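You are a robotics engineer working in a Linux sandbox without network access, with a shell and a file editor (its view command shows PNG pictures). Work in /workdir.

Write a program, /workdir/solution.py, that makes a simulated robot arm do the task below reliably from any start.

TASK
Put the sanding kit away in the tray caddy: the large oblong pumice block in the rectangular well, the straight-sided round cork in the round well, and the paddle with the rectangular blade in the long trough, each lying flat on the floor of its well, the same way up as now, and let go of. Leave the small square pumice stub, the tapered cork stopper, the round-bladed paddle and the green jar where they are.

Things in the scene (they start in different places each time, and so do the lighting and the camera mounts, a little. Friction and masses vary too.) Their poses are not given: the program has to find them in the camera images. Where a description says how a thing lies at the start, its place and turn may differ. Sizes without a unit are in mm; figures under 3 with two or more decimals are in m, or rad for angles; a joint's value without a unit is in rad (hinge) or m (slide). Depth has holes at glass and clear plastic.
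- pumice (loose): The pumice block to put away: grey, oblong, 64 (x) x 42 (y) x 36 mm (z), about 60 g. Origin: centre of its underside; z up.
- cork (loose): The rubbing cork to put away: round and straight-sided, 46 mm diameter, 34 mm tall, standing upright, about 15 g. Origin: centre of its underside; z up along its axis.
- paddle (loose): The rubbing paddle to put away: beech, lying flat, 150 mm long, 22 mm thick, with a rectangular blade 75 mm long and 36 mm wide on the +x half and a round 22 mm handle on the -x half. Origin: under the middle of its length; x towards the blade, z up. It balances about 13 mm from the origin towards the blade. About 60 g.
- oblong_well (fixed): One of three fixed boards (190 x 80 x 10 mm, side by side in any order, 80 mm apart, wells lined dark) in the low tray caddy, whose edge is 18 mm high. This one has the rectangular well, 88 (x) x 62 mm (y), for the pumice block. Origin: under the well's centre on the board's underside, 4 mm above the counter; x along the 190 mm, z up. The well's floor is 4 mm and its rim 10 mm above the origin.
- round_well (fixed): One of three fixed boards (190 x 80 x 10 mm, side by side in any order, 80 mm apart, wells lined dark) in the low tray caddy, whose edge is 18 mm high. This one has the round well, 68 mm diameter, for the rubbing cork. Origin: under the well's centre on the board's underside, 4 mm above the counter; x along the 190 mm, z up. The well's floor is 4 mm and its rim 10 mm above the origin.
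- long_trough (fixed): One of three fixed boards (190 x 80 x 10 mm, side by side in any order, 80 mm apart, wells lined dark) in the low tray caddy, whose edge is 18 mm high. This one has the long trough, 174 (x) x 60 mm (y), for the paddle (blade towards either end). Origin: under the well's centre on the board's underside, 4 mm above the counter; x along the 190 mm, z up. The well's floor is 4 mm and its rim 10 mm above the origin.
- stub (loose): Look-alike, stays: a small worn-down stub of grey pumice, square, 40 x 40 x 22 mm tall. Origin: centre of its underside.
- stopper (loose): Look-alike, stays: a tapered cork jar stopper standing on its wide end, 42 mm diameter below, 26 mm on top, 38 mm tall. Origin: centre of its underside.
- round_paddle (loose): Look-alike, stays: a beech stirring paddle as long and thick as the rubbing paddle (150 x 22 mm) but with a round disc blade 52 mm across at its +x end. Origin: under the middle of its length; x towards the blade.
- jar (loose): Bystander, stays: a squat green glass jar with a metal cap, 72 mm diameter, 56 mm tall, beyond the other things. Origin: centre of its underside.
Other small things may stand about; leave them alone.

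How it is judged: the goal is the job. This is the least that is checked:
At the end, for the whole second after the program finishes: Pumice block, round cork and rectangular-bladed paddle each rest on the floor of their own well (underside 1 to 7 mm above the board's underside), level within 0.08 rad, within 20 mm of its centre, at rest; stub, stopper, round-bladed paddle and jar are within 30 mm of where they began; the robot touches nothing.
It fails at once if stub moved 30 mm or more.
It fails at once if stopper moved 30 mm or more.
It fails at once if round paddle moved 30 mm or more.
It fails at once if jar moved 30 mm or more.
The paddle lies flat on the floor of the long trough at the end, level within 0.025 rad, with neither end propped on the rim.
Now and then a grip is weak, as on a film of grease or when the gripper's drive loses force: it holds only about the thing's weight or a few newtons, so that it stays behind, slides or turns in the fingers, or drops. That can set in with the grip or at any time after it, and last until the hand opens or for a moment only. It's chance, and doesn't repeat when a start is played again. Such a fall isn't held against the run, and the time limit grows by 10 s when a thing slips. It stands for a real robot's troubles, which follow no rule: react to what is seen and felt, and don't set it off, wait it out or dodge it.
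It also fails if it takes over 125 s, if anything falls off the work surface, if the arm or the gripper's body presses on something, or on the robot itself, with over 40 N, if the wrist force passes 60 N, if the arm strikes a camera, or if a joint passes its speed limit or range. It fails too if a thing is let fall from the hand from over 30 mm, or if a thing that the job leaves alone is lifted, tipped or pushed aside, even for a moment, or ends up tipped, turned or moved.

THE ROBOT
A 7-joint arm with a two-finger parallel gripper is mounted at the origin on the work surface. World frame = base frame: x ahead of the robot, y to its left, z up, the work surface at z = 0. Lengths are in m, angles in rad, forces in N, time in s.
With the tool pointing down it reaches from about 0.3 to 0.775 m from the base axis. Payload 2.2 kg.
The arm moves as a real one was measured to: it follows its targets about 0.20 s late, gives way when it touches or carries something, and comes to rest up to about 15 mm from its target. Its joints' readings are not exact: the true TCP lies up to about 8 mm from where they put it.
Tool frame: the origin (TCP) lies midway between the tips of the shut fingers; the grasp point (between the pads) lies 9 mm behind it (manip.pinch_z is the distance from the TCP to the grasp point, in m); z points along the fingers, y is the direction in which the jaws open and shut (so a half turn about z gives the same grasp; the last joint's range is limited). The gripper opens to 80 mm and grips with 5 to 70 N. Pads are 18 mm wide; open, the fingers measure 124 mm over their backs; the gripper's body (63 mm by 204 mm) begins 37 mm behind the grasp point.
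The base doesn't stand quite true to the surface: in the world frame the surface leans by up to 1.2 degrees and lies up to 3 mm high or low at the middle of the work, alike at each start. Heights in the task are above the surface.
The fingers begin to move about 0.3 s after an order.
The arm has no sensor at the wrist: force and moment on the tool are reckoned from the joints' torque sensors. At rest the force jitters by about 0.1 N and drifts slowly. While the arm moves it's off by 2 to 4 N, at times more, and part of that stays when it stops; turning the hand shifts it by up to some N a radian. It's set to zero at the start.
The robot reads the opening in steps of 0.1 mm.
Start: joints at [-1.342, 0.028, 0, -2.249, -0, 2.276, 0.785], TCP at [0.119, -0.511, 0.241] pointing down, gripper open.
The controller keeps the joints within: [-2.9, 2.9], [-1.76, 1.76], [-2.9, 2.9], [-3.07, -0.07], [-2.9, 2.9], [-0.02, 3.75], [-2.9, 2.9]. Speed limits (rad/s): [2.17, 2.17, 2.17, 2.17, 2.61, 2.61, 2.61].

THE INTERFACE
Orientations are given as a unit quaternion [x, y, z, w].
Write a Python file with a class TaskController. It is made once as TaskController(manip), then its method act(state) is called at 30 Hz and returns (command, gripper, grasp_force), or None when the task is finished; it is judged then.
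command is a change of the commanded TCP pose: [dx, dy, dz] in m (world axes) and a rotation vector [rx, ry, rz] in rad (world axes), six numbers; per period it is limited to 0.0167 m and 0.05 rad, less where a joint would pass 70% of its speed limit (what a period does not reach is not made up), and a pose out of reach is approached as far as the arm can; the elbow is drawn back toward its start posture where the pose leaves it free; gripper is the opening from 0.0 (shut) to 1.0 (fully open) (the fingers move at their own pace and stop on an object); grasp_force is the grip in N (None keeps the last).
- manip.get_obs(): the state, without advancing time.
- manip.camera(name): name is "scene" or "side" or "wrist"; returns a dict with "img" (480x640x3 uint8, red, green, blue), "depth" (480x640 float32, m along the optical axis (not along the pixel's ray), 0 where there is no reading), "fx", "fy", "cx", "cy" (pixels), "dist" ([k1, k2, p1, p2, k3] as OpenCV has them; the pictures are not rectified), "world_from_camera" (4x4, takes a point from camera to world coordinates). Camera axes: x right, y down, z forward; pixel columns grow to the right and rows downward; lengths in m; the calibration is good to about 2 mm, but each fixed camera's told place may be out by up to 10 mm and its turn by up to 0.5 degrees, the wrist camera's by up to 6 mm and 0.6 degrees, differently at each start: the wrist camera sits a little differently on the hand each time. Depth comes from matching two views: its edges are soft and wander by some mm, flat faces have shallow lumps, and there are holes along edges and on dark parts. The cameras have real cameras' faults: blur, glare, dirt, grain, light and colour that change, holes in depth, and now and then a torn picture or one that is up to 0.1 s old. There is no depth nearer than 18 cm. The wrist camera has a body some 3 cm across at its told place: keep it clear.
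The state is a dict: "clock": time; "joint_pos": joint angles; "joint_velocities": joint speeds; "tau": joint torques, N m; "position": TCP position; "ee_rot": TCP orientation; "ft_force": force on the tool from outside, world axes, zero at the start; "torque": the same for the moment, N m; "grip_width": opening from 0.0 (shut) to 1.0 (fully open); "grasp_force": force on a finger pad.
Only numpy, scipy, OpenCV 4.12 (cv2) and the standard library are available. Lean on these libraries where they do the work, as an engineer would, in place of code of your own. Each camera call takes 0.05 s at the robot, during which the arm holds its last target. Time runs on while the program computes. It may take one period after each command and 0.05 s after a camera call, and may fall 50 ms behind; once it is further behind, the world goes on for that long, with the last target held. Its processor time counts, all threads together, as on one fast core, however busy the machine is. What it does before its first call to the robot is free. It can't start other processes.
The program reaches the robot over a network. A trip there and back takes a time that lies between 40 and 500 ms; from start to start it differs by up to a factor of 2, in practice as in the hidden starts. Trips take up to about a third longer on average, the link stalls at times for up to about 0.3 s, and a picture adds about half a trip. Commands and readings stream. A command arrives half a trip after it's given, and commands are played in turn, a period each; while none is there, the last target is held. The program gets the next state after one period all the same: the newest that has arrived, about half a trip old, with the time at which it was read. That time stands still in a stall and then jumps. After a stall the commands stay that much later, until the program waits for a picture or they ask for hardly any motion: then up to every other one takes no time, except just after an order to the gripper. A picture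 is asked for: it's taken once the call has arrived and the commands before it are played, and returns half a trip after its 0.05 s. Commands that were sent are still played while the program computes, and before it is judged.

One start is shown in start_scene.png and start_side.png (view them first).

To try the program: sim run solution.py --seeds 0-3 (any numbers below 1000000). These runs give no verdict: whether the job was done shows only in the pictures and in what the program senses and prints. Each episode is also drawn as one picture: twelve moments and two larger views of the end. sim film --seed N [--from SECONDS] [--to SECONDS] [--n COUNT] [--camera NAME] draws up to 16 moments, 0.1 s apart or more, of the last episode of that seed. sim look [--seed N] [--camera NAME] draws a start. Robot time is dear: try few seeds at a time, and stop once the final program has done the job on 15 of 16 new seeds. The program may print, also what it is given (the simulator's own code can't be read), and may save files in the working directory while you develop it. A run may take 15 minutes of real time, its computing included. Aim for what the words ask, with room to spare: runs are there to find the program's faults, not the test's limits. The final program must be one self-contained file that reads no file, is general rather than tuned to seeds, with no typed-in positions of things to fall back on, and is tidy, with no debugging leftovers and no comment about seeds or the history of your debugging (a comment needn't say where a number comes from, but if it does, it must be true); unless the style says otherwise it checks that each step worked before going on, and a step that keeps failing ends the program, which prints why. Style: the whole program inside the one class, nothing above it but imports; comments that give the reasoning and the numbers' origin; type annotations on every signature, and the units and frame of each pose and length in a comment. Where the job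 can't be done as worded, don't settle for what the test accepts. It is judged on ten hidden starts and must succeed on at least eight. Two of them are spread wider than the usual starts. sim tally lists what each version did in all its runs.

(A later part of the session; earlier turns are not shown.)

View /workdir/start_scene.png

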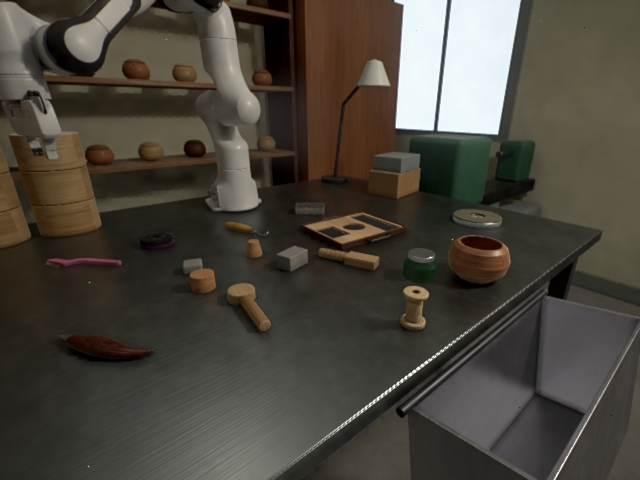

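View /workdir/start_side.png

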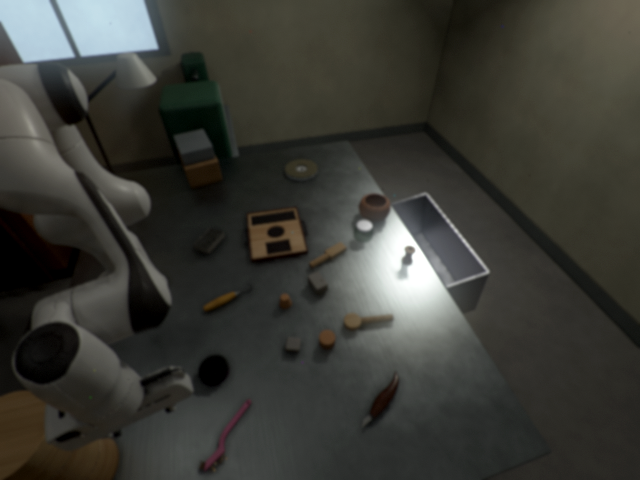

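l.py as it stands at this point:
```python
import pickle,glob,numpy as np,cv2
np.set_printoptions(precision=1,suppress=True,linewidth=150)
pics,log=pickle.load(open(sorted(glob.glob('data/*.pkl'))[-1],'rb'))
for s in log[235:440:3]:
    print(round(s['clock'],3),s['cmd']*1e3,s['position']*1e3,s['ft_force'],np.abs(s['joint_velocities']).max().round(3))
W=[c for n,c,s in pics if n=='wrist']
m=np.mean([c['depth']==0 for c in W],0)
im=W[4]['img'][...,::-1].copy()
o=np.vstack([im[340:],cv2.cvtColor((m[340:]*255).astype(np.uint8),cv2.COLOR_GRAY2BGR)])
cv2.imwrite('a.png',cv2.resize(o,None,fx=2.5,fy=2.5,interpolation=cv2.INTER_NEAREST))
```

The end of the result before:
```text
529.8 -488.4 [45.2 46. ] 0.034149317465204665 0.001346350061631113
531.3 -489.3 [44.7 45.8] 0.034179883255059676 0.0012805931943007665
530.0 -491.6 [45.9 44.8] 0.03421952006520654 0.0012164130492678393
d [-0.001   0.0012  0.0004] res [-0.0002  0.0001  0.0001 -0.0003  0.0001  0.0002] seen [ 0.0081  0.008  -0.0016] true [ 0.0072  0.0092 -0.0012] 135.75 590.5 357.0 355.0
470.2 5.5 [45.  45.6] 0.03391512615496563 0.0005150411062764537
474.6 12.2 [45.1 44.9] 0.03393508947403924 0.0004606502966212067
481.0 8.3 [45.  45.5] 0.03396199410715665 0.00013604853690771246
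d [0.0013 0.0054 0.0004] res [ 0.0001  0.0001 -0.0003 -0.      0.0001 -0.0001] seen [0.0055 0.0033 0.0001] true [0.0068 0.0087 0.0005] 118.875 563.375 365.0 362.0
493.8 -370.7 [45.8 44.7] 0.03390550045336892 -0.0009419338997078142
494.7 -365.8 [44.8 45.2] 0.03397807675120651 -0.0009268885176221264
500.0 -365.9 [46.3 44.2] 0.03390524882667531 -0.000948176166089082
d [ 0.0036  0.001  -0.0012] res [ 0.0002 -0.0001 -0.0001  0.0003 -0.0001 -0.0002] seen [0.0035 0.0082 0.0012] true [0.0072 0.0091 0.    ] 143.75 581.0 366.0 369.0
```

```bash
cd /workdir; cat > solution.py <<'E'
from __future__ import annotations

from collections import deque
from itertools import product
from typing import Any, Callable, Generator, NamedTuple

import cv2
import numpy as np
from scipy import ndimage
from scipy.optimize import least_squares
from scipy.spatial.transform import Rotation


class TaskController:
    """Puts the cork, the pumice block and the paddle into their wells.

    The wrist camera surveys the surface from above. Each thing and each well is then measured
    again from straight over it, where the errors of the arm's joint readings are nearly the same
    as at the grasp and so cancel. A thing is looked at, moved and looked at again until it is
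    seen lying in its well; that one loop also makes up for slips and drops.

    Lengths are in m, angles in rad, forces in N, times in s. "World" is the base frame as the
    joint readings give it. A "height" is measured from the work surface, a "z" in the world.
    A "pose" of the TCP is [x, y, z, tilt_x, tilt_y, yaw] in the world: the hand points down with
    its x axis at yaw, and is then tilted by the rotation vector [tilt_x, tilt_y, 0].
    The steps are generators that yield one command a period.
    """

    Steps = Generator[tuple, None, Any]

    class Shape(NamedTuple):
        """An outline from above, in its own frame (x along its length)."""
        name: str
        length: float  # m
        width: float  # m
        boxes: tuple  # united; each (centre x, half length, half width, corner radius), m

    class Item(NamedTuple):
        """A thing to put away."""
        shape: TaskController.Shape
        well: TaskController.Shape
        thickness: float  # m
        grip_x: float  # m from its origin along its length
        grip_height: float  # m from its underside up to the fingertips
        level: float  # rad of tilt up to which it counts as lying flat

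    class View(NamedTuple):
        """One wrist picture, redrawn from straight above on the map's grid."""
        height: np.ndarray  # m above the surface, NaN where there is no depth
        grey: np.ndarray  # brightness in the plane of the wells' rims
        surface: float  # world z of the surface under the TCP, m
        lean: np.ndarray  # pose tilt that stands the hand square to the surface, rad

    class Fit(NamedTuple):
        """Where a shape was seen."""
        xy: np.ndarray  # its origin, world, m
        yaw: float  # its x axis, world, rad
        score: float  # share of the outline seen that lies on the shape's
        surface: float  # as in View, m
        lean: np.ndarray  # as in View, rad
        top: float = 0.0  # height of its top face at the origin, m
        tilt: np.ndarray = np.zeros(2)  # of its top face against the surface, as in a pose, rad

    # Sizes are the task's. The grip heights keep the fingertips over the caddy's 18 mm edge when
    # the thing stands on the well's floor, and the paddle is held where it balances. The cork,
    # which tumbles most easily, goes first, while the caddy is empty and it can be carried low.
    ITEMS = (
        Item(Shape("cork", 0.046, 0.046, ((0.0, 0.023, 0.023, 0.023),)),
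             Shape("round well", 0.068, 0.068, ((0.0, 0.034, 0.034, 0.034),)),
             0.034, 0.0, 0.013, 0.06),
        Item(Shape("pumice", 0.064, 0.042, ((0.0, 0.032, 0.021, 0.0),)),
             Shape("oblong well", 0.088, 0.062, ((0.0, 0.044, 0.031, 0.0),)),
             0.036, 0.0, 0.014, 0.06),
        Item(Shape("paddle", 0.150, 0.036, ((0.0375, 0.0375, 0.018, 0.0), (0.0, 0.075, 0.011, 0.0))),
             Shape("long trough", 0.174, 0.060, ((0.0, 0.087, 0.030, 0.0),)),
             0.022, 0.014, 0.011, 0.022),
    )
    FLOOR, RIM, EDGE = 0.008, 0.014, 0.018  # heights of the wells' floor and rim, the caddy's edge, m

    # The map: 2 mm cells over the part of the surface in front of the robot.
    CELL = 0.002  # m
    ORIGIN = np.array([0.15, -0.70])  # world xy of cell (0, 0), m; rows run along x
    GRID = (380, 660)

    # Poses from which the wrist camera covers the reach with overlaps of more than a paddle's
    # length; the camera looks 19 degrees backward, so the hand is tilted to see far. The first
    # four are always taken, the others only while something is missing.
    SURVEY = np.array([[0.46, -0.26, 0.44, 0.0, -0.08, 0.0], [0.52, -0.26, 0.44, 0.0, -0.36, 0.0],
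                       [0.52, 0.13, 0.44, 0.0, -0.36, 0.0], [0.46, 0.13, 0.44, 0.0, -0.08, 0.0],
                       [0.48, 0.32, 0.44, 0.0, -0.22, 0.3], [0.50, -0.06, 0.44, 0.0, -0.22, 0.0],
                       [0.42, -0.42, 0.44, 0.0, -0.20, -0.4]])
    # From this height, with the TCP this far ahead, the whole trough shows beyond the fingers.
    LOOK_HEIGHT, LOOK_AHEAD = 0.21, 0.015  # m

    # Two corners of the open fingers' outline in the wrist depth picture: their distance, and
    # their midpoint in the tool frame. The midpoint was calibrated by viewing one thing at three
    # turns of the hand and then touching its top.
    FINGER_SPAN = 0.097  # m
    FINGER_MIDPOINT = np.array([0.0071, 0.0090, -0.0002])  # m

    PERIOD = 1 / 30  # s
    LAG = 0.35  # s from a command to its effect being read: the arm's 0.2 s plus the network
    TRIM_GAIN = 1.8  # 1/s; times LAG it stays well under the pi/2 at which the loop would ring
    MAX_TRIM = np.array([0.025, 0.025, 0.025, 0.06, 0.06, 0.15])  # as a pose
    TURN_RANGE = (-1.75, 2.6)  # rad of yaw less the TCP's bearing; keeps joint 7 within +-2.55
    MAX_OPENING = 0.080  # m
    GRIP_FORCE = 30.0  # N; some fifty times the heaviest thing's weight
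    CARRY_CLEARANCE = 0.025  # m; more than a thing can slide down the pads and still be held
    ATTEMPTS = 4

    def __init__(self, manip: Any) -> None:
        self.manip = manip
        self.state: dict = {}
        self.recent: deque = deque(maxlen=5)  # the last distinct readings of the pose
        self.fresh = False  # whether this period's reading is a new one
        self.goal = np.zeros(6)  # pose the TCP should have
        self.trim = np.zeros(6)  # added to the goal to make up for the arm's friction and sag
        self.sent = np.zeros(6)  # pose commanded so far
        self.opening = self.MAX_OPENING  # m
        self.finger_shifts: list[np.ndarray] = []  # readings of the camera's misplacement, tool, m
        self.terrain = np.zeros(self.GRID, np.float32)  # the latest height seen in each cell, m
        self.seen: dict[str, TaskController.Fit] = {}  # last known place of each thing and well
        self.handled: set[str] = set()  # things that may by now lie on the caddy
        self.cells = self.ORIGIN + self.CELL * np.moveaxis(np.indices(self.GRID), 0, -1)  # world xy, m
        self.rng = np.random.default_rng(0)
        self.script = self.run()

    def act(self, state: dict) -> tuple | None:
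        self.fresh = state["clock"] != self.state.get("clock")
        self.state = state
        if self.fresh:
            self.recent.append(self.pose())
        try:
            return next(self.script, None)
        except RuntimeError as error:
            self.say(f"giving up: {error}")
            return None

    def say(self, text: str) -> None:
        print(f"[{self.state['clock']:5.1f} s] {text}")

    # ---------------------------------------------------------------- the job

    def run(self) -> Steps:
        self.goal, self.sent = self.pose(), self.pose()
        yield from self.survey([shape.name for item in self.ITEMS for shape in item[:2]], least=4)
        for item in self.ITEMS:
            yield from self.measure_well(item)
        pending = list(self.ITEMS)
        for _ in range(self.ATTEMPTS):
            for item in pending:
                yield from self.put_away(item)
            # A later thing may have knocked an earlier one, so all are checked once more.
            middle = np.mean([self.seen[item.well.name].xy for item in self.ITEMS], axis=0)
            view = yield from self.look_over(middle, self.seen[self.ITEMS[-1].well.name].yaw, 0.27)
            pending = [item for item in self.ITEMS if not self.seated(item, self.find_item(view, item))]
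            if not pending:
                self.say("done: all three lie in their wells")
                return
        raise RuntimeError(f"the last check keeps failing for the {pending[0].shape.name}")

    def survey(self, names: list[str], least: int) -> Steps:
        """Takes at least `least` views, and more until every name in `names` has been found."""
        found: dict[str, TaskController.Fit] = {}
        for count, pose in enumerate(self.SURVEY, 1):
            yield from self.move(pose)
            view = yield from self.look()
            for item in self.ITEMS:
                for shape, find in ((item.shape, self.find_item), (item.well, self.find_well)):
                    fit = find(view, item) if shape.name in names else None
                    if fit and fit.score >= found.get(shape.name, fit).score:
                        found[shape.name] = fit
            if count >= least and len(found) == len(names):
                self.seen.update(found)
                return
        raise RuntimeError("cannot find, the right way up: " + ", ".join(sorted(set(names) - set(found))))

    def measure_well(self, item: Item) -> Steps:
        """Measures the well while it is empty; its yaw becomes the hand's yaw for setting down."""
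        rough = self.seen[item.well.name]
        is_round = item.well.length == item.well.width
        axis = self.seen[self.ITEMS[-1].well.name].yaw if is_round else rough.yaw
        yaw = self.reachable_yaw(axis, rough.xy, self.bearing(rough.xy))
        for attempt in range(self.ATTEMPTS):
            view = yield from self.look_over(rough.xy, yaw, self.LOOK_HEIGHT + 0.04 * attempt)
            fit = self.find_well(view, item)
            if fit:
                yaw = yaw if is_round else self.reachable_yaw(fit.yaw, fit.xy, yaw)
                self.seen[item.well.name] = fit._replace(yaw=yaw)
                return
        raise RuntimeError(f"cannot make out the {item.well.name} from close by")

    def put_away(self, item: Item) -> Steps:
        name = item.shape.name
        for attempt in range(self.ATTEMPTS + 1):
            fit = yield from self.locate(item)
            if self.seated(item, fit):
                offset = np.linalg.norm(fit.xy - self.seen[item.well.name].xy)
                self.say(f"the {name} lies in its well, {offset * 1000:.1f} mm off centre, "
                         f"tilted {np.linalg.norm(fit.tilt):.3f} rad")
                return
            if attempt == self.ATTEMPTS:
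                break
            if attempt:
                self.say(f"the {name} is not in its well yet, trying again")
            yield from self.transfer(item, fit)
            yield from self.rise(fit.surface + self.LOOK_HEIGHT)
        raise RuntimeError(f"the {name} is not in its well after {self.ATTEMPTS} tries")

    def locate(self, item: Item) -> Steps:
        """Returns the thing's Fit from straight above it, looking wider if it has strayed."""
        name = item.shape.name
        self.opening = self.MAX_OPENING
        for height in (self.LOOK_HEIGHT, self.LOOK_HEIGHT + 0.03, 0.36, None):
            if height is None:
                yield from self.survey([name], least=1)
                height = self.LOOK_HEIGHT + 0.015
            # A find far from under the hand, or from high up, only serves to aim the next look.
            for _ in range(2):
                guess = self.seen[name]
                near = self.seen[item.well.name].yaw
                is_round = item.shape.length == item.shape.width
                yaw = self.reachable_yaw(near if is_round else guess.yaw, guess.xy, near)
                view = yield from self.look_over(guess.xy, yaw, height)
                fit = self.find_item(view, item)
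                if fit is None:
                    break
                self.seen[name] = fit
                if np.linalg.norm(fit.xy - guess.xy) < 0.04 and height < 0.3:
                    return fit
                height = self.LOOK_HEIGHT
        raise RuntimeError(f"cannot make out the {name} from close by")

    def seated(self, item: Item, fit: Fit | None) -> bool:
        """Whether the thing lies flat on its well's floor; on the rim it would be 6 mm higher."""
        return bool(fit is not None
                    and np.linalg.norm(fit.xy - self.seen[item.well.name].xy) < 0.016
                    and abs(fit.top - item.thickness - self.FLOOR) < 0.0025
                    and np.linalg.norm(fit.tilt) < item.level)

    def transfer(self, item: Item, fit: Fit) -> Steps:
        """One try at moving the thing. It ends with an empty hand, free to rise straight up."""
        name, well = item.shape.name, self.seen[item.well.name]
        self.terrain[self.distance(item.shape, self.cells, *fit.xy, fit.yaw) < 0.006] = 0.0
        grasp, self.opening, width = self.plan_grasp(item, fit)
        if not (yield from self.pick(name, grasp, fit.surface + fit.top, width)):
            return
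        self.handled.add(name)
        held = self.width()

        # The hand's pose that stands the thing's underside on the middle of the well's floor.
        normal = self.tilted(fit.tilt if np.linalg.norm(fit.tilt) > 0.05 else np.zeros(2)).apply([0, 0, 1])
        base = np.r_[fit.xy, fit.surface + fit.top] - item.thickness * normal
        now = self.pose()
        in_hand = self.rotation(np.r_[0, 0, 0, grasp[3:5] - fit.lean, now[5]]).inv().apply(base - now[:3])
        in_hand[1] = 0.0  # the jaws have centred it
        crosswise = width > item.shape.width
        yaw = self.reachable_yaw(well.yaw + crosswise * np.pi / 2, well.xy, well.yaw)
        target = np.r_[well.xy, well.surface + self.FLOOR, well.lean, yaw]
        target[:3] -= self.rotation(np.r_[np.zeros(5), yaw]).apply(in_hand)

        bend, height = self.plan_carry(item, grasp[:2], target[:2])
        z = max(fit.surface, well.surface) + height + in_hand[2]
        lifted = np.r_[grasp[:2], max(z, grasp[2] + 0.015), fit.lean, grasp[5]]
        above = np.r_[target[:2], z, target[3:]]

        def lost() -> bool:
            return self.width() < held - 0.004

        yield from self.move(lifted, speed=0.15, hold_line=True, stop=lost)
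        yield from self.move(above, speed=0.28, bend=bend, stop=lost)
        yield from self.settle(stop=lost)
        if lost():
            # The jaws closed in here. Either the thing is gone, or it has shifted and is still
            # held by a narrower part: then it has to be set down before the hand may open.
            self.seen[name] = fit._replace(xy=self.pose()[:2], yaw=self.goal[5] + crosswise * np.pi / 2)
            yield from self.wait(0.7)
            if self.width() < 0.008:
                self.say(f"the {name} slipped out of the fingers")
                return
            self.say(f"the {name} shifted in the fingers")
            yield from self.move(np.r_[self.goal[:2], lifted[2], self.goal[3:]], speed=0.15)
            yield from self.move(above, speed=0.2)
            yield from self.settle()
        yield from self.set_down(target)
        self.seen[name] = well
        yield from self.release(width)

    def pick(self, name: str, grasp: np.ndarray, top: float, width: float) -> Steps:
        """Grips at the pose `grasp` a thing `width` m wide whose top is at world z `top`, m.
        Returns whether it is held firmly; if not, the hand is left open."""
        around = np.linalg.norm(self.cells - grasp[:2], axis=-1) < 0.075
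        hover = max(top, self.seen[name].surface + self.terrain[around].max()) + 0.018
        yield from self.move(np.r_[grasp[:2], hover, grasp[3:]])
        if not (yield from self.settle()):
            self.say(f"the hand does not come to rest over the {name}")
            return False
        rest = self.state["ft_force"][2]

        def blocked() -> bool:
            return self.state["ft_force"][2] - rest > 8.0  # twice the reading's error in motion

        yield from self.move(grasp, speed=0.08, hold_line=True, stop=blocked)
        if not (yield from self.settle(stop=blocked)):
            self.say(f"the fingers do not get down beside the {name}")
            return False
        self.opening = 0.0
        yield from self.wait(1.5, stop=lambda: self.state["grasp_force"] > 0.7 * self.GRIP_FORCE)
        yield from self.wait(0.15)
        if abs(self.width() - width) < 0.005 and self.state["grasp_force"] > 0.4 * self.GRIP_FORCE:
            return True
        self.say(f"poor grip on the {name}: {self.width() * 1000:.1f} mm, {self.state['grasp_force']:.1f} N")
        yield from self.release(width)
        return False

    def set_down(self, target: np.ndarray) -> Steps:
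        """Lowers the thing to the pose `target` until it is felt to stand.

        The arm yields about 1 mm to 0.65 N, so pressing on for the time of the lag is harmless.
        """
        rest = self.state["ft_force"][2]
        yield from self.move(target, speed=0.08, hold_line=True,
                             stop=lambda: self.state["ft_force"][2] - rest > 8.0)
        yield from self.wait(self.LAG)
        yield from self.move(self.goal - [0, 0, 0.012, 0, 0, 0], speed=0.02, hold_line=True,
                             stop=lambda: self.state["ft_force"][2] - rest > 3.5
                             or self.pose()[2] < target[2] - 0.002)
        # Take the pressure off, or the hand would spring down as it lets go.
        self.goal[2] = max(self.goal[2], self.pose()[2] - 0.002)

    def release(self, width: float) -> Steps:
        """Opens just 6 mm a side around a thing `width` m wide, to stay clear of its neighbours."""
        self.opening = min(max(width, self.width()) + 0.012, self.MAX_OPENING)
        yield from self.wait(2.0, stop=lambda: self.width() > self.opening - 0.002)
        if self.width() < self.opening - 0.004:
            raise RuntimeError("the gripper does not open")

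    # ---------------------------------------------------------------- planning

    def plan_grasp(self, item: Item, fit: Fit) -> tuple[np.ndarray, float, float]:
        """Returns the grasp with most room: its pose, the opening and the width gripped (m)."""
        shape, near = item.shape, self.seen[item.well.name].yaw
        # Ways to grip: (yaw, width between the jaws, cost in m of room). Costs only break ties.
        if shape.length == shape.width:
            ways = [(near + turn, shape.width, 0.001 * abs(turn)) for turn in np.radians(np.arange(-90, 90, 15))]
        else:
            ways = [(fit.yaw, shape.width, 0.0)]
            if shape.length + 0.012 < self.MAX_OPENING:
                ways.append((fit.yaw + np.pi / 2, shape.length, 0.004))
        shifts = (0.0, 0.01, 0.02) if item.grip_x else (0.0,)  # along the blade, m
        tilt = fit.tilt if np.linalg.norm(fit.tilt) > 0.05 else np.zeros(2)  # less is noise or harmless
        frame = self.tilted(tilt) * Rotation.from_euler("z", fit.yaw)

        terrain = cv2.medianBlur(self.terrain, 3)
        standing = (terrain > 0.005) & (np.linalg.norm(self.cells - fit.xy, axis=-1) < 0.16)
        points = np.c_[self.cells[standing], terrain[standing]]
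        best = None
        for (axis, width, cost), shift, up, gap in product(ways, shifts, (0.0, 0.004), (0.012, 0.006)):
            depth = item.thickness - item.grip_height - up
            tcp = np.r_[fit.xy, fit.top] + frame.apply([item.grip_x + shift, 0.0, -depth])
            yaw = self.reachable_yaw(axis, fit.xy, near)
            opening = min(width + 2 * gap, self.MAX_OPENING)
            room = self.room(self.rotation(np.r_[tcp, tilt, yaw]).inv().apply(points - tcp), opening)
            merit = min(room, 0.007) - cost - 0.2 * shift - 0.5 * up + 0.3 * gap
            if best is None or merit > best[0]:
                best = merit, room, np.r_[tcp[:2], tcp[2] + fit.surface, fit.lean + tilt, yaw], opening, width
        if best[1] <= 0.0:
            raise RuntimeError(f"no room for the fingers around the {shape.name}")
        return best[2:]

    @staticmethod
    def room(points: np.ndarray, opening: float) -> float:
        """Least distance (m) from the hand, `opening` m open, to `points` (tool frame, m)."""
        jaw = opening / 2
        # Each part as (centre x, centre |y|, half size x, half size y, z of its lower end), m:
        # fingertip, finger, gripper body, camera.
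        parts = np.array([[0.0, jaw + 0.008, 0.010, 0.008, 0.0], [0.0, jaw + 0.011, 0.013, 0.011, -0.012],
                          [0.0, 0.0, 0.032, 0.102, -0.046], [0.07, 0.0, 0.02, 0.02, -0.07]])
        x, y, z = points.T[:, :, None]
        apart = np.stack([abs(x - parts[:, 0]) - parts[:, 2], abs(abs(y) - parts[:, 1]) - parts[:, 3],
                          z - parts[:, 4]])
        return float(np.linalg.norm(np.maximum(apart, 0.0), axis=0).min(initial=1.0))

    def plan_carry(self, item: Item, start: np.ndarray, end: np.ndarray) -> tuple[np.ndarray, float]:
        """Picks an arc from `start` to `end` (world xy, m) that leads round other things where it
        can, so that the load travels low and would fall on nothing.
        Returns the arc's bend (see move) and the height for the load's underside, m."""
        block = 4  # cells; 8 mm is fine enough for a route
        coarse = cv2.dilate(cv2.medianBlur(self.terrain, 3), np.ones((block + 1,) * 2))[::block, ::block]
        # The load or the backs of the fingers, whichever reach further, and 12 mm for errors.
        radius = max(item.shape.length / 2 + item.grip_x, item.shape.width / 2 + 0.022) + 0.012
        size = 2 * round(radius / (block * self.CELL)) + 1
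        swept = cv2.dilate(coarse, cv2.getStructuringElement(cv2.MORPH_ELLIPSE, (size, size)))
        s = np.linspace(0.0, 1.0, 50)[:, None]
        chord = end - start
        best = None
        for along, aside in product((0.0, -0.2, 0.2), np.linspace(-0.45, 0.45, 13)):
            bend = along * chord + aside * np.array([-chord[1], chord[0]])
            path = start + s * chord + 4 * s * (1 - s) * bend
            reach = np.linalg.norm(path, axis=1)
            if reach.min() < min(0.34, *reach[[0, -1]]) or reach.max() > max(0.70, *reach[[0, -1]]):
                continue
            under = ndimage.map_coordinates(swept, ((path - self.ORIGIN) / (block * self.CELL)).T, order=0)
            steps = np.linalg.norm(np.diff(path, axis=0), axis=1)
            cost = steps.sum() + 4 * steps[under[1:] > self.EDGE + 0.003].sum() + 5 * under.max()
            if best is None or cost < best[0]:
                best = cost, bend, max(float(under.max()), self.EDGE) + self.CARRY_CLEARANCE
        if best is None:
            raise RuntimeError(f"no route within reach for the {item.shape.name}")
        return best[1:]

    @staticmethod
    def bearing(xy: np.ndarray) -> float:
        """Direction (rad) of the world point `xy` (m) from the base."""
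        return float(np.arctan2(xy[1], xy[0]))

    def reachable_yaw(self, axis: float, xy: np.ndarray, near: float) -> float:
        """Of the yaws along `axis`, the one nearest `near` that joint 7 allows at world `xy` (m)."""
        yaws = axis + np.pi * np.arange(-4, 5)
        turns = yaws - self.bearing(xy)
        yaws = yaws[(turns > self.TURN_RANGE[0]) & (turns < self.TURN_RANGE[1])]
        return float(yaws[np.argmin(abs(yaws - near))])

    # ---------------------------------------------------------------- motion

    @staticmethod
    def tilted(tilt: np.ndarray) -> Rotation:
        """The rotation for a pose's tilt (world, rad)."""
        return Rotation.from_rotvec([tilt[0], tilt[1], 0.0])

    def rotation(self, pose: np.ndarray) -> Rotation:
        """World from tool for a pose."""
        return self.tilted(pose[3:5]) * Rotation.from_euler("xz", [np.pi, pose[5]])

    def pose(self) -> np.ndarray:
        """The pose as last read, its yaw within a half turn of the goal's."""
        hand = Rotation.from_quat(self.state["ee_rot"])
        tilt = Rotation.align_vectors(hand.apply([0, 0, -1]), [0, 0, 1])[0]
        yaw = self.bearing((tilt.inv() * hand).apply([1, 0, 0]))
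        yaw += 2 * np.pi * round((self.goal[5] - yaw) / (2 * np.pi))
        return np.r_[self.state["position"], tilt.as_rotvec()[:2], yaw]

    def width(self) -> float:
        """The opening as last read, m."""
        return self.state["grip_width"] * self.MAX_OPENING

    def command(self, steady: np.ndarray | bool = False) -> tuple:
        """This period's command. The goal's `steady` parts are also trimmed toward the reading."""
        if self.fresh:
            error = steady * (self.goal - self.recent[-1])
            self.trim = np.clip(self.trim + self.TRIM_GAIN * self.PERIOD * error, -self.MAX_TRIM, self.MAX_TRIM)
        pose = self.sent + np.clip(self.goal + self.trim - self.sent, -0.016, 0.016) * [1, 1, 1, 0, 0, 0]
        pose[3:] = (self.goal + self.trim)[3:]
        turn = (self.rotation(pose) * self.rotation(self.sent).inv()).as_rotvec()
        step, self.sent = np.r_[pose[:3] - self.sent[:3], turn], pose
        return step, self.opening / self.MAX_OPENING, self.GRIP_FORCE

    def move(self, end: np.ndarray, speed: float = 0.38, bend: np.ndarray = np.zeros(2),
             hold_line: bool = False, stop: Callable[[], bool] = bool) -> Steps:
        """Eases the goal to the pose `end`, at `speed` m/s at most, unless `stop` comes true.

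        `bend` (world xy, m) displaces the middle of the path. `hold_line` trims the parts of the
        pose that stay the same, as the arm would drift some mm sideways on a vertical move.
        """
        start = self.goal.copy()
        change = end - start
        length = np.linalg.norm(change[:3]) + 2 * np.linalg.norm(bend)
        wrist = change[5] - self.bearing(end) + self.bearing(start)
        turn = max(np.linalg.norm(change[3:]), abs(wrist))
        # The easing peaks at 1.5 times its mean speed; 1.2 rad/s is under every joint's cap.
        count = int(max(1.5 * length / speed, 1.5 * turn / 1.2, 4 * length ** 0.5 / 2.5) / self.PERIOD) + 1
        for t in np.linspace(0.0, 1.0, count + 1)[1:]:
            if stop():
                return
            s = t * t * (3 - 2 * t)
            self.goal = start + s * change
            self.goal[:2] += 4 * s * (1 - s) * bend
            yield self.command(hold_line & (abs(change) < 1e-6))

    def rise(self, z: float) -> Steps:
        """Goes straight up to world `z`, m, opening the hand fully once it is clear of things."""
        start = self.goal[2]
        for command in self.move(np.r_[self.goal[:2], z, self.goal[3:]], speed=0.3, hold_line=True):
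            if self.pose()[2] > start + 0.02:
                self.opening = self.MAX_OPENING
            yield command

    def wait(self, duration: float, stop: Callable[[], bool] = bool, steady: bool = False) -> Steps:
        """Holds for `duration` s of the robot's clock, or until `stop` comes true."""
        end = self.state["clock"] + duration
        while self.state["clock"] < end and not stop():
            yield self.command(steady)

    def settle(self, stop: Callable[[], bool] = bool) -> Steps:
        """Trims until the TCP is read at the goal. Returns whether it got near enough to go on."""
        def within(distance: float, angle: float) -> bool:
            error = np.array(self.recent)[-3:] - self.goal
            return np.linalg.norm(error[:, :3], axis=1).max() < distance and abs(error[:, 3:]).max() < angle

        yield from self.wait(self.LAG, stop)
        yield from self.wait(1.8, lambda: stop() or within(0.0015, 0.012), steady=True)
        return within(0.004, 0.04) and not stop()

    # ---------------------------------------------------------------- seeing

    def look_over(self, xy: np.ndarray, yaw: float, height: float) -> Steps:
        """Returns a View of world `xy` (m) with the TCP at world z `height` (m) and at `yaw`."""
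        ahead = self.LOOK_AHEAD * np.array([np.cos(yaw), np.sin(yaw)])
        yield from self.move(np.r_[xy + ahead, height, 0.0, 0.0, yaw])
        return (yield from self.look())

    def look(self) -> Steps:
        """Returns a View from where the arm comes to rest; then old or torn pictures do no harm."""
        def still() -> bool:
            spread = np.ptp(np.array(self.recent), axis=0)
            return spread[:3].max() < 0.0008 and spread[3:].max() < 0.003 and self.width() > 0.079

        yield from self.wait(self.LAG)
        for _ in range(self.ATTEMPTS):
            yield from self.wait(1.2, still)
            view = self.redraw(self.manip.camera("wrist"))
            yield self.command()
            if view:
                # Narrow holes are shadows at edges. Wide ones keep what earlier views showed.
                covered = cv2.morphologyEx(np.isfinite(view.height).astype(np.uint8), cv2.MORPH_CLOSE,
                                           np.ones((9, 9), np.uint8)) > 0
                self.terrain[covered] = self.filled(view.height)[covered]
                return view
        raise RuntimeError("the wrist camera does not show the work surface")

    def finger_shift(self, picture: dict, hand: Rotation, tcp: np.ndarray) -> np.ndarray:
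        """How far the camera sits from its told place (tool frame, m); `tcp` is in the world, m.

        The fingers are too near for depth and leave a sharp hole in it. Stereo shadow blurs the
        hole's left sides, so the corners used are the upper right ones of both fingertips.
        """
        hole = cv2.medianBlur((picture["depth"] == 0).astype(np.uint8), 5) > 0
        corners = []
        for column in (20, 490):  # from here, 60 columns lie under a fingertip for any mount
            row = int(np.median(len(hole) - np.argmin(hole[::-1, column:column + 60], axis=0)))
            if not 300 < row < 420:
                break
            corners.append([column + np.argmin(hole[row + 4:row + 12, column:], axis=1).mean(), row])
        if len(corners) == 2 and self.width() > 0.079:
            rays = np.c_[(corners - np.array([picture["cx"], picture["cy"]])) / [picture["fx"], picture["fy"]], [1, 1]]
            midpoint = rays.mean(axis=0) * self.FINGER_SPAN / (rays[1, 0] - rays[0, 0])
            told = picture["world_from_camera"]
            shift = self.FINGER_MIDPOINT - hand.inv().apply(told[:3, :3] @ midpoint + told[:3, 3] - tcp)
            if np.linalg.norm(shift) < 0.011:  # more than the mount can be out: a false corner
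                self.finger_shifts.append(shift)
        return np.median(self.finger_shifts, axis=0) if self.finger_shifts else np.zeros(3)

    def redraw(self, picture: dict) -> View | None:
        """Turns a wrist picture into a View, or None if too little of the surface shows."""
        state = self.manip.get_obs()
        tcp, hand = np.asarray(state["position"]), Rotation.from_quat(state["ee_rot"])
        matrix = np.array([[picture["fx"], 0, picture["cx"]], [0, picture["fy"], picture["cy"]], [0, 0, 1]])
        maps = cv2.initUndistortRectifyMap(matrix, np.asarray(picture["dist"]), None, matrix,
                                           picture["depth"].shape[::-1], cv2.CV_32FC1)
        depth = cv2.remap(picture["depth"], *maps, cv2.INTER_NEAREST)
        grey = cv2.remap(cv2.cvtColor(picture["img"], cv2.COLOR_RGB2GRAY), *maps, cv2.INTER_LINEAR)
        rows, columns = np.nonzero(depth)
        seen = (np.c_[columns, rows, np.ones(len(rows))] * depth[rows, columns, None]) @ np.linalg.inv(matrix).T
        turn = picture["world_from_camera"][:3, :3]
        eye = picture["world_from_camera"][:3, 3] + hand.apply(self.finger_shift(picture, hand, tcp))
        sample = seen[::60] @ turn.T + eye
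        sample = sample[abs(sample[:, 2]) < 0.04]
        if len(sample) < 500:
            return None
        plane = self.fit_plane(sample, outside=-1)

        # The surface seems to lean by 1 to 2 degrees, mostly because the hand is not turned as
        # the joints say. Turning the picture level about the TCP takes that error out.
        lean = np.array([plane[1], -plane[0]])
        surface = float(plane @ np.r_[tcp[:2], 1.0])
        level = self.tilted(-lean).as_matrix()
        turn, eye = level @ turn, level @ (eye - tcp) + tcp - [0, 0, surface]
        points = seen @ turn.T + eye
        index = np.rint((points[:, :2] - self.ORIGIN) / self.CELL).astype(int)
        keep = ((index >= 0) & (index < self.GRID)).all(axis=1) & (abs(points[:, 2] - 0.07) < 0.09)
        height = np.full(self.GRID, -1.0, np.float32)
        np.maximum.at(height.ravel(), np.ravel_multi_index(index[keep].T, self.GRID),
                      points[keep, 2].astype(np.float32))
        height[height < -0.5] = np.nan
        rim_from_grid = np.c_[[0, self.CELL, 0], [self.CELL, 0, 0], np.r_[self.ORIGIN, self.RIM] - eye]
        grey = cv2.warpPerspective(cv2.blur(grey, (3, 3)), matrix @ turn.T @ rim_from_grid, self.GRID[::-1],
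                                   flags=cv2.INTER_LINEAR | cv2.WARP_INVERSE_MAP, borderValue=255)
        return self.View(height, grey, surface, lean)

    def fit_plane(self, points: np.ndarray, outside: int) -> np.ndarray:
        """RANSAC for the lowest (`outside` -1) or topmost (+1) plane of `points` (m).
        Returns [a, b, c] of z = a x + b y + c."""
        terms = np.c_[points[:, :2], np.ones(len(points))]
        picks = self.rng.integers(len(points), size=(120, 3))
        planes = (np.linalg.pinv(terms[picks]) @ points[picks, 2, None])[..., 0]
        beyond = outside * (points[:, 2] - planes @ terms.T)
        plane = planes[np.argmax((abs(beyond) < 0.0015).sum(axis=1) - 3 * (beyond > 0.004).sum(axis=1))]
        for _ in range(3):
            on = abs(points[:, 2] - terms @ plane) < 0.002
            plane = np.linalg.lstsq(terms[on], points[on, 2], rcond=None)[0]
        return plane

    @staticmethod
    def filled(height: np.ndarray) -> np.ndarray:
        """The height map (m) with holes up to 14 mm across bridged at the height of their edge."""
        known = np.nan_to_num(height)
        bridged = cv2.morphologyEx(known, cv2.MORPH_CLOSE, cv2.getStructuringElement(cv2.MORPH_ELLIPSE, (7, 7)))
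        return np.where(np.isnan(height), bridged, known)

    def find_item(self, view: View, item: Item) -> Fit | None:
        """Finds the thing by the outline and the height of its top face, which differ by 10 mm or
        more from every look-alike's."""
        highest = item.thickness + (0.03 if item.shape.name in self.handled else 0.004)
        height = self.filled(view.height)
        fits = []
        # Slicing at several heights parts the thing from the caddy or a lower neighbour.
        for cut in (0.012, 0.0195, 0.025, 0.031, 0.039):
            for blob in self.blobs(height > cut, item.shape):
                measured = blob & np.isfinite(view.height)
                plane = self.fit_plane(np.c_[self.cells[measured], height[measured]], outside=1)
                face = blob & (height > self.cells @ plane[:2] + plane[2] - 0.006)
                fit = self.fit_outline(view, face, item.shape)
                if fit and item.thickness - 0.003 < (top := plane @ np.r_[fit.xy, 1.0]) < highest:
                    fits.append(fit._replace(top=float(top), tilt=np.array([plane[1], -plane[0]])))
        return max(fits, key=lambda fit: fit.score, default=None)

    def find_well(self, view: View, item: Item) -> Fit | None:
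        """Finds the well as a dark patch in the boards or, if glare spoils that, as a sunken one."""
        sunken = abs(view.height - self.FLOOR) < 0.003
        boards = abs(view.height - self.RIM) < 0.003
        if not (sunken.any() and boards.any()):
            return None
        middle = (np.percentile(view.grey[sunken], 30) + np.median(view.grey[boards])) / 2
        dark = (view.grey < middle) & ~(view.height < 0.004) & ~(view.height > self.RIM - 0.001)
        for mask in (dark, abs(self.filled(view.height) - self.FLOOR) < 0.0035):
            fits = [self.fit_outline(view, blob, item.well) for blob in self.blobs(mask, item.well)]
            if any(fits):
                return max(filter(None, fits), key=lambda fit: fit.score)
        return None

    def blobs(self, mask: np.ndarray, shape: Shape) -> list[np.ndarray]:
        """The connected parts of the mask whose area is about the shape's."""
        mask = cv2.morphologyEx(mask.astype(np.uint8), cv2.MORPH_OPEN, np.ones((3, 3), np.uint8))
        count, labels, stats, _ = cv2.connectedComponentsWithStats(mask, connectivity=4)
        shares = stats[:, cv2.CC_STAT_AREA] * self.CELL ** 2 / (shape.length * shape.width)
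        return [labels == label for label in range(1, count) if 0.5 < shares[label] < 1.7]

    def fit_outline(self, view: View, mask: np.ndarray, shape: Shape) -> Fit | None:
        """Fits the shape to the mask's outline; None if it is of another size or form."""
        mask = cv2.morphologyEx(mask.astype(np.uint8), cv2.MORPH_OPEN, np.ones((3, 3), np.uint8))
        contours = cv2.findContours(mask, cv2.RETR_EXTERNAL, cv2.CHAIN_APPROX_NONE)[0]
        if not contours:
            return None
        columns, rows = max(contours, key=cv2.contourArea)[:, 0].T
        outline = self.cells[rows, columns]
        centre, sides, degrees = cv2.minAreaRect(outline.astype(np.float32))
        if abs(max(sides) - shape.length) > 0.009 or abs(min(sides) - shape.width) > 0.008:
            return None
        yaw = np.radians(degrees + 90 * (sides[1] > sides[0]))
        # The robust loss ignores notches from holes in the depth; either end may be the blade.
        best = min((least_squares(lambda p: self.distance(shape, outline, *p[:2], start + p[2]), [*centre, 0.0],
                                  loss="soft_l1", f_scale=0.0015, x_scale=[1, 1, 10], max_nfev=15)
                    for start in (yaw, yaw + np.pi)), key=lambda result: result.cost) if False else None
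        results = [least_squares(lambda p: self.distance(shape, outline, *p), [*centre, start], loss="soft_l1",
                                 f_scale=0.0015, x_scale=[1, 1, 10], max_nfev=15)
                   for start in (yaw, yaw + np.pi)[:len(shape.boxes)]]
        best = min(results, key=lambda result: result.cost)
        score = float(np.mean(abs(best.fun) < 0.003))
        if score < 0.7:
            return None
        return self.Fit(best.x[:2], float(best.x[2] % (2 * np.pi)), score, view.surface, view.lean)

    @staticmethod
    def distance(shape: Shape, points: np.ndarray, x: float, y: float, yaw: float) -> np.ndarray:
        """Signed distance (m) of world `points` from the outline of the shape at world x, y (m)."""
        dx, dy = points[..., 0] - x, points[..., 1] - y
        along, across = np.cos(yaw) * dx + np.sin(yaw) * dy, np.cos(yaw) * dy - np.sin(yaw) * dx
        distances = []
        for centre, half_length, half_width, radius in shape.boxes:
            u, v = abs(along - centre) - half_length + radius, abs(across) - half_width + radius
            distances.append(np.hypot(np.maximum(u, 0), np.maximum(v, 0)) + np.minimum(np.maximum(u, v), 0) - radius)
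        return np.min(distances, axis=0)
E
python - <<'E'
s=open('/workdir/solution.py').read()
a=s.index('        best = min((least_squares'); b=s.index('        results = [least')
open('/workdir/solution.py','w').write(s[:a]+s[b:])
E
cat > off.py <<'E'
import pickle,glob,time,sys,numpy as np
from solution import TaskController as T
np.set_printoptions(precision=4,suppress=True,linewidth=150)
class M:
    def get_obs(s): return s.s
for f in sorted(glob.glob(sys.argv[1])):
    pics=pickle.load(open(f,'rb'))[0]; m=M(); t=T(m); print(f)
    for i,(n,c,s) in enumerate(pics):
        if n!='wrist': continue
        m.s=t.state=s; t0=time.process_time(); v=t.redraw(c); t1=time.process_time()
        print(i,s['position'],round(v.surface,4),v.lean,t.finger_shifts[-1:])
        for it in t.ITEMS:
            for nm,fn in((it.shape.name,t.find_item),(it.well.name,t.find_well)):
                r=fn(v,it)
                if r: print('     ',nm,r.xy,round(r.yaw,3),round(r.score,2),round(r.top,4),r.tilt)
        print('   t',round(t1-t0,3),round(time.process_time()-t1,3))
E
OMP_NUM_THREADS=1 OPENBLAS_NUM_THREADS=1 python off.py 'data/*.pkl'
```

```text
data/p_1799218404.320.pkl
2 [ 0.1191 -0.5112  0.2404] -0.0026 [-0.0131 -0.0137] [array([ 0.0026, -0.0008,  0.0007])]
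   t 0.099 0.104
3 [ 0.4488 -0.199   0.3467] 0.0011 [-0.0043 -0.0181] [array([ 0.0026, -0.0008,  0.0006])]
      cork [ 0.4682 -0.3097] 3.841 1.0 0.0349 [0.011  0.0056]
      pumice [ 0.4292 -0.142 ] 3.088 0.97 0.0369 [-0.0053 -0.002 ]
   t 0.062 0.287
4 [0.4541 0.0008 0.3484] 0.0015 [ 0.0021 -0.0235] [array([ 0.0025, -0.001 ,  0.0006])]
      round well [0.4513 0.2237] 4.022 0.97 0.0 [0. 0.]
      pumice [ 0.4347 -0.1396] 3.07 1.0 0.037 [-0.0082  0.0028]
      oblong well [0.4372 0.1454] 2.973 0.95 0.0 [0. 0.]
   t 0.074 0.209
5 [0.4451 0.1984 0.3471] 0.002 [ 0.0108 -0.0265] [array([ 0.0026, -0.0007,  0.0007])]
      round well [0.4555 0.2273] 4.366 1.0 0.0 [0. 0.]
      oblong well [0.4416 0.1492] 2.967 0.99 0.0 [0. 0.]
      long trough [0.4693 0.3054] 2.972 0.85 0.0 [0. 0.]
   t 0.056 0.152
6 [0.4186 0.1998 0.1989] 0.001 [ 0.015  -0.0259] [array([ 0.0025, -0.0007,  0.0007])]
      round well [0.4569 0.2293] 3.089 1.0 0.0 [0. 0.]
      oblong well [0.4435 0.1518] 2.972 0.99 0.0 [0. 0.]
   t 0.054 0.12
7 [0.4952 0.0021 0.1986] 0.0013 [ 0.0062 -0.0248] [array([ 0.0026, -0.0007,  0.0007])]
      pumice [ 0.4365 -0.139 ] 3.09 1.0 0.0368 [ 0.0067 -0.0045]
      oblong well [0.4396 0.1452] 2.97 1.0 0.0 [0. 0.]
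   t 0.058 0.167
8 [ 0.4973 -0.1482  0.198 ] 0.0011 [ 0.0003 -0.0216] [array([ 0.0026, -0.0008,  0.0006])]
      cork [ 0.4721 -0.3077] 1.595 0.85 0.0349 [ 0.0007 -0.0033]
      pumice [ 0.4323 -0.1411] 3.104 1.0 0.0368 [-0.0031 -0.0007]
      paddle [0.5215 0.0013] 2.929 0.98 0.0227 [0.0021 0.008 ]
   t 0.065 0.274
data/q_1799218612.479.pkl
2 [ 0.1191 -0.5112  0.2404] -0.0044 [-0.0133 -0.0094] [array([-0.0011,  0.001 ,  0.0012])]
   t 0.073 0.1
3 [ 0.4974 -0.2496  0.3961] -0.0002 [-0.0142 -0.0151] [array([-0.0009,  0.0008,  0.0011])]
      cork [ 0.531  -0.4887] 2.177 0.91 0.0351 [0.0001 0.0005]
      pumice [ 0.5113 -0.2137] 0.091 1.0 0.037 [-0.0059  0.0013]
      paddle [ 0.6091 -0.1729] 5.37 0.93 0.0225 [-0.0065 -0.0087]
   t 0.064 0.317
4 [0.5004 0.0003 0.399 ] 0.0004 [-0.0067 -0.0223] [array([-0.0013,  0.0009,  0.0009])]
      round well [0.4104 0.1965] 5.83 0.99 0.0 [0. 0.]
      pumice [ 0.5172 -0.2121] 0.093 0.99 0.0371 [-0.0007 -0.0013]
      oblong well [0.4144 0.1168] 0.047 0.99 0.0 [0. 0.]
      paddle [ 0.6145 -0.171 ] 5.357 0.96 0.0226 [-0.0093 -0.0013]
      long trough [0.4186 0.0369] 0.05 1.0 0.0 [0. 0.]
   t 0.062 0.261
5 [0.4973 0.2486 0.3961] 0.0014 [ 0.0049 -0.0252] [array([-0.0014,  0.0006,  0.0009])]
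      round well [0.4147 0.1997] 1.123 1.0 0.0 [0. 0.]
      oblong well [0.4191 0.1197] 0.057 0.99 0.0 [0. 0.]
   t 0.07 0.104
6 [ 0.5362 -0.4893  0.1483] 0.0002 [-0.0162 -0.0094] [array([-0.0012,  0.0011,  0.0014])]
      cork [ 0.5293 -0.4898] 4.562 1.0 0.0353 [ 0.0003 -0.0041]
   t 0.082 0.144
7 [ 0.5356 -0.4896  0.1472] 0.0001 [-0.0107 -0.0175] [array([-0.0011,  0.0012,  0.0014])]
      cork [ 0.5295 -0.4898] 6.265 1.0 0.0353 [-0.0054 -0.0018]
   t 0.058 0.138
8 [ 0.5356 -0.4895  0.1464] 0.0 [-0.0188 -0.0231] [array([-0.001 ,  0.001 ,  0.0014])]
      cork [ 0.5296 -0.4899] 0.228 1.0 0.0354 [-0.0046  0.0037]
   t 0.066 0.139
data/q_1799218612.657.pkl
2 [ 0.1191 -0.5112  0.2404] -0.0051 [-0.0138 -0.0075] [array([0.0002, 0.0043, 0.0021])]
   t 0.051 0.087
3 [ 0.4974 -0.2496  0.3961] 0.0009 [-0.0169 -0.0153] [array([ 0.002 ,  0.0054, -0.0003])]
      cork [0.467  0.0025] 1.571 1.0 0.0348 [-0.0092 -0.0047]
      paddle [ 0.6924 -0.1616] 1.269 0.94 0.0223 [ 0.0126 -0.0046]
   t 0.063 0.331
4 [0.5004 0.0003 0.399 ] 0.0029 [-0.0096 -0.0227] [array([ 0.0016,  0.0054, -0.0005])]
      cork [0.4723 0.0049] 2.681 1.0 0.035 [ 0.0016 -0.0074]
      round well [0.4694 0.1638] 4.972 0.99 0.0 [0. 0.]
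      paddle [ 0.6978 -0.1592] 1.279 0.76 0.0225 [ 0.0074 -0.0086]
      long trough [0.4537 0.2424] 0.2 0.97 0.0 [0. 0.]
   t 0.071 0.288
5 [0.4974 0.2483 0.3961] 0.0038 [ 0.0023 -0.0256] [array([ 0.0016,  0.0054, -0.0003])]
      cork [0.4784 0.008 ] 3.357 1.0 0.0349 [-0.0093  0.0063]
      round well [0.4747 0.1684] 2.45 0.99 0.0 [0. 0.]
      oblong well [0.4429 0.3239] 0.205 1.0 0.0 [0. 0.]
      long trough [0.4589 0.2461] 0.201 1.0 0.0 [0. 0.]
   t 0.072 0.205
6 [0.4677 0.0036 0.1496] 0.0006 [-0.0063 -0.0232] [array([0.0014, 0.0053, 0.0003])]
      cork [0.4758 0.0072] 2.909 1.0 0.035 [0.0031 0.001 ]
   t 0.083 0.138
7 [0.4679 0.0021 0.1496] 0.0006 [ 0.0012 -0.0236] [array([ 0.0017,  0.0057, -0.0003])]
      cork [0.4763 0.007 ] 4.284 1.0 0.035 [ 0.0026 -0.0042]
   t 0.082 0.148
8 [0.4679 0.0022 0.1496] 0.0006 [ 0.0008 -0.0311] [array([ 0.0017,  0.0056, -0.0003])]
      cork [0.4758 0.0068] 0.233 1.0 0.0351 [-0.0064 -0.0041]
   t 0.058 0.147
data/q_1799218613.734.pkl
2 [ 0.1191 -0.5112  0.2404] -0.0039 [-0.0181 -0.0007] [array([ 0.003 ,  0.0004, -0.0004])]
   t 0.055 0.089
3 [ 0.4974 -0.2496  0.3961] 0.0015 [-0.0223 -0.0182] [array([ 0.0039,  0.0005, -0.0015])]
      cork [ 0.4951 -0.3665] 1.025 1.0 0.035 [-0.0018 -0.0113]
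      paddle [ 0.5994 -0.1736] 1.959 0.94 0.0226 [0.0137 0.0008]
   t 0.061 0.33
4 [0.5004 0.0003 0.399 ] 0.0028 [-0.015  -0.0254] [array([ 0.0036,  0.0007, -0.0018])]
      round well [0.5689 0.2097] 3.142 0.94 0.0 [0. 0.]
      oblong well [0.5807 0.2884] 3.008 0.98 0.0 [0. 0.]
      paddle [ 0.6036 -0.1709] 1.954 0.88 0.0225 [0.0077 0.0042]
      long trough [0.5569 0.1313] 2.993 0.98 0.0 [0. 0.]
   t 0.056 0.198
5 [0.4975 0.2483 0.396 ] 0.0038 [-0.0036 -0.0284] [array([ 0.0036,  0.0007, -0.0016])]
      round well [0.5723 0.214 ] 1.499 1.0 0.0 [0. 0.]
      oblong well [0.5834 0.2927] 2.993 0.98 0.0 [0. 0.]
      long trough [0.5602 0.136 ] 2.991 0.98 0.0 [0. 0.]
   t 0.055 0.169
6 [ 0.4983 -0.3713  0.1478] 0.0005 [-0.0181 -0.0209] [array([ 0.0037,  0.0008, -0.0014])]
      cork [ 0.4967 -0.3684] 2.047 1.0 0.0351 [-0.0005 -0.0079]
      pumice [ 0.3921 -0.3524] 0.314 0.92 0.0369 [-0.0024 -0.0001]
   t 0.075 0.213
7 [ 0.4974 -0.3717  0.1471] 0.0004 [-0.0177 -0.0159] [array([ 0.0038,  0.0009, -0.0013])]
      cork [ 0.497  -0.3683] 3.795 1.0 0.0351 [-0.0018 -0.0034]
   t 0.079 0.139
8 [ 0.4974 -0.3715  0.1467] 0.0004 [-0.0127 -0.0157] [array([ 0.0036,  0.0008, -0.0014])]
      cork [ 0.4967 -0.3689] 1.19 1.0 0.035 [-0.0013  0.0063]
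      pumice [ 0.3909 -0.3536] 0.294 1.0 0.037 [-0.0017  0.0004]
   t 0.064 0.191
```

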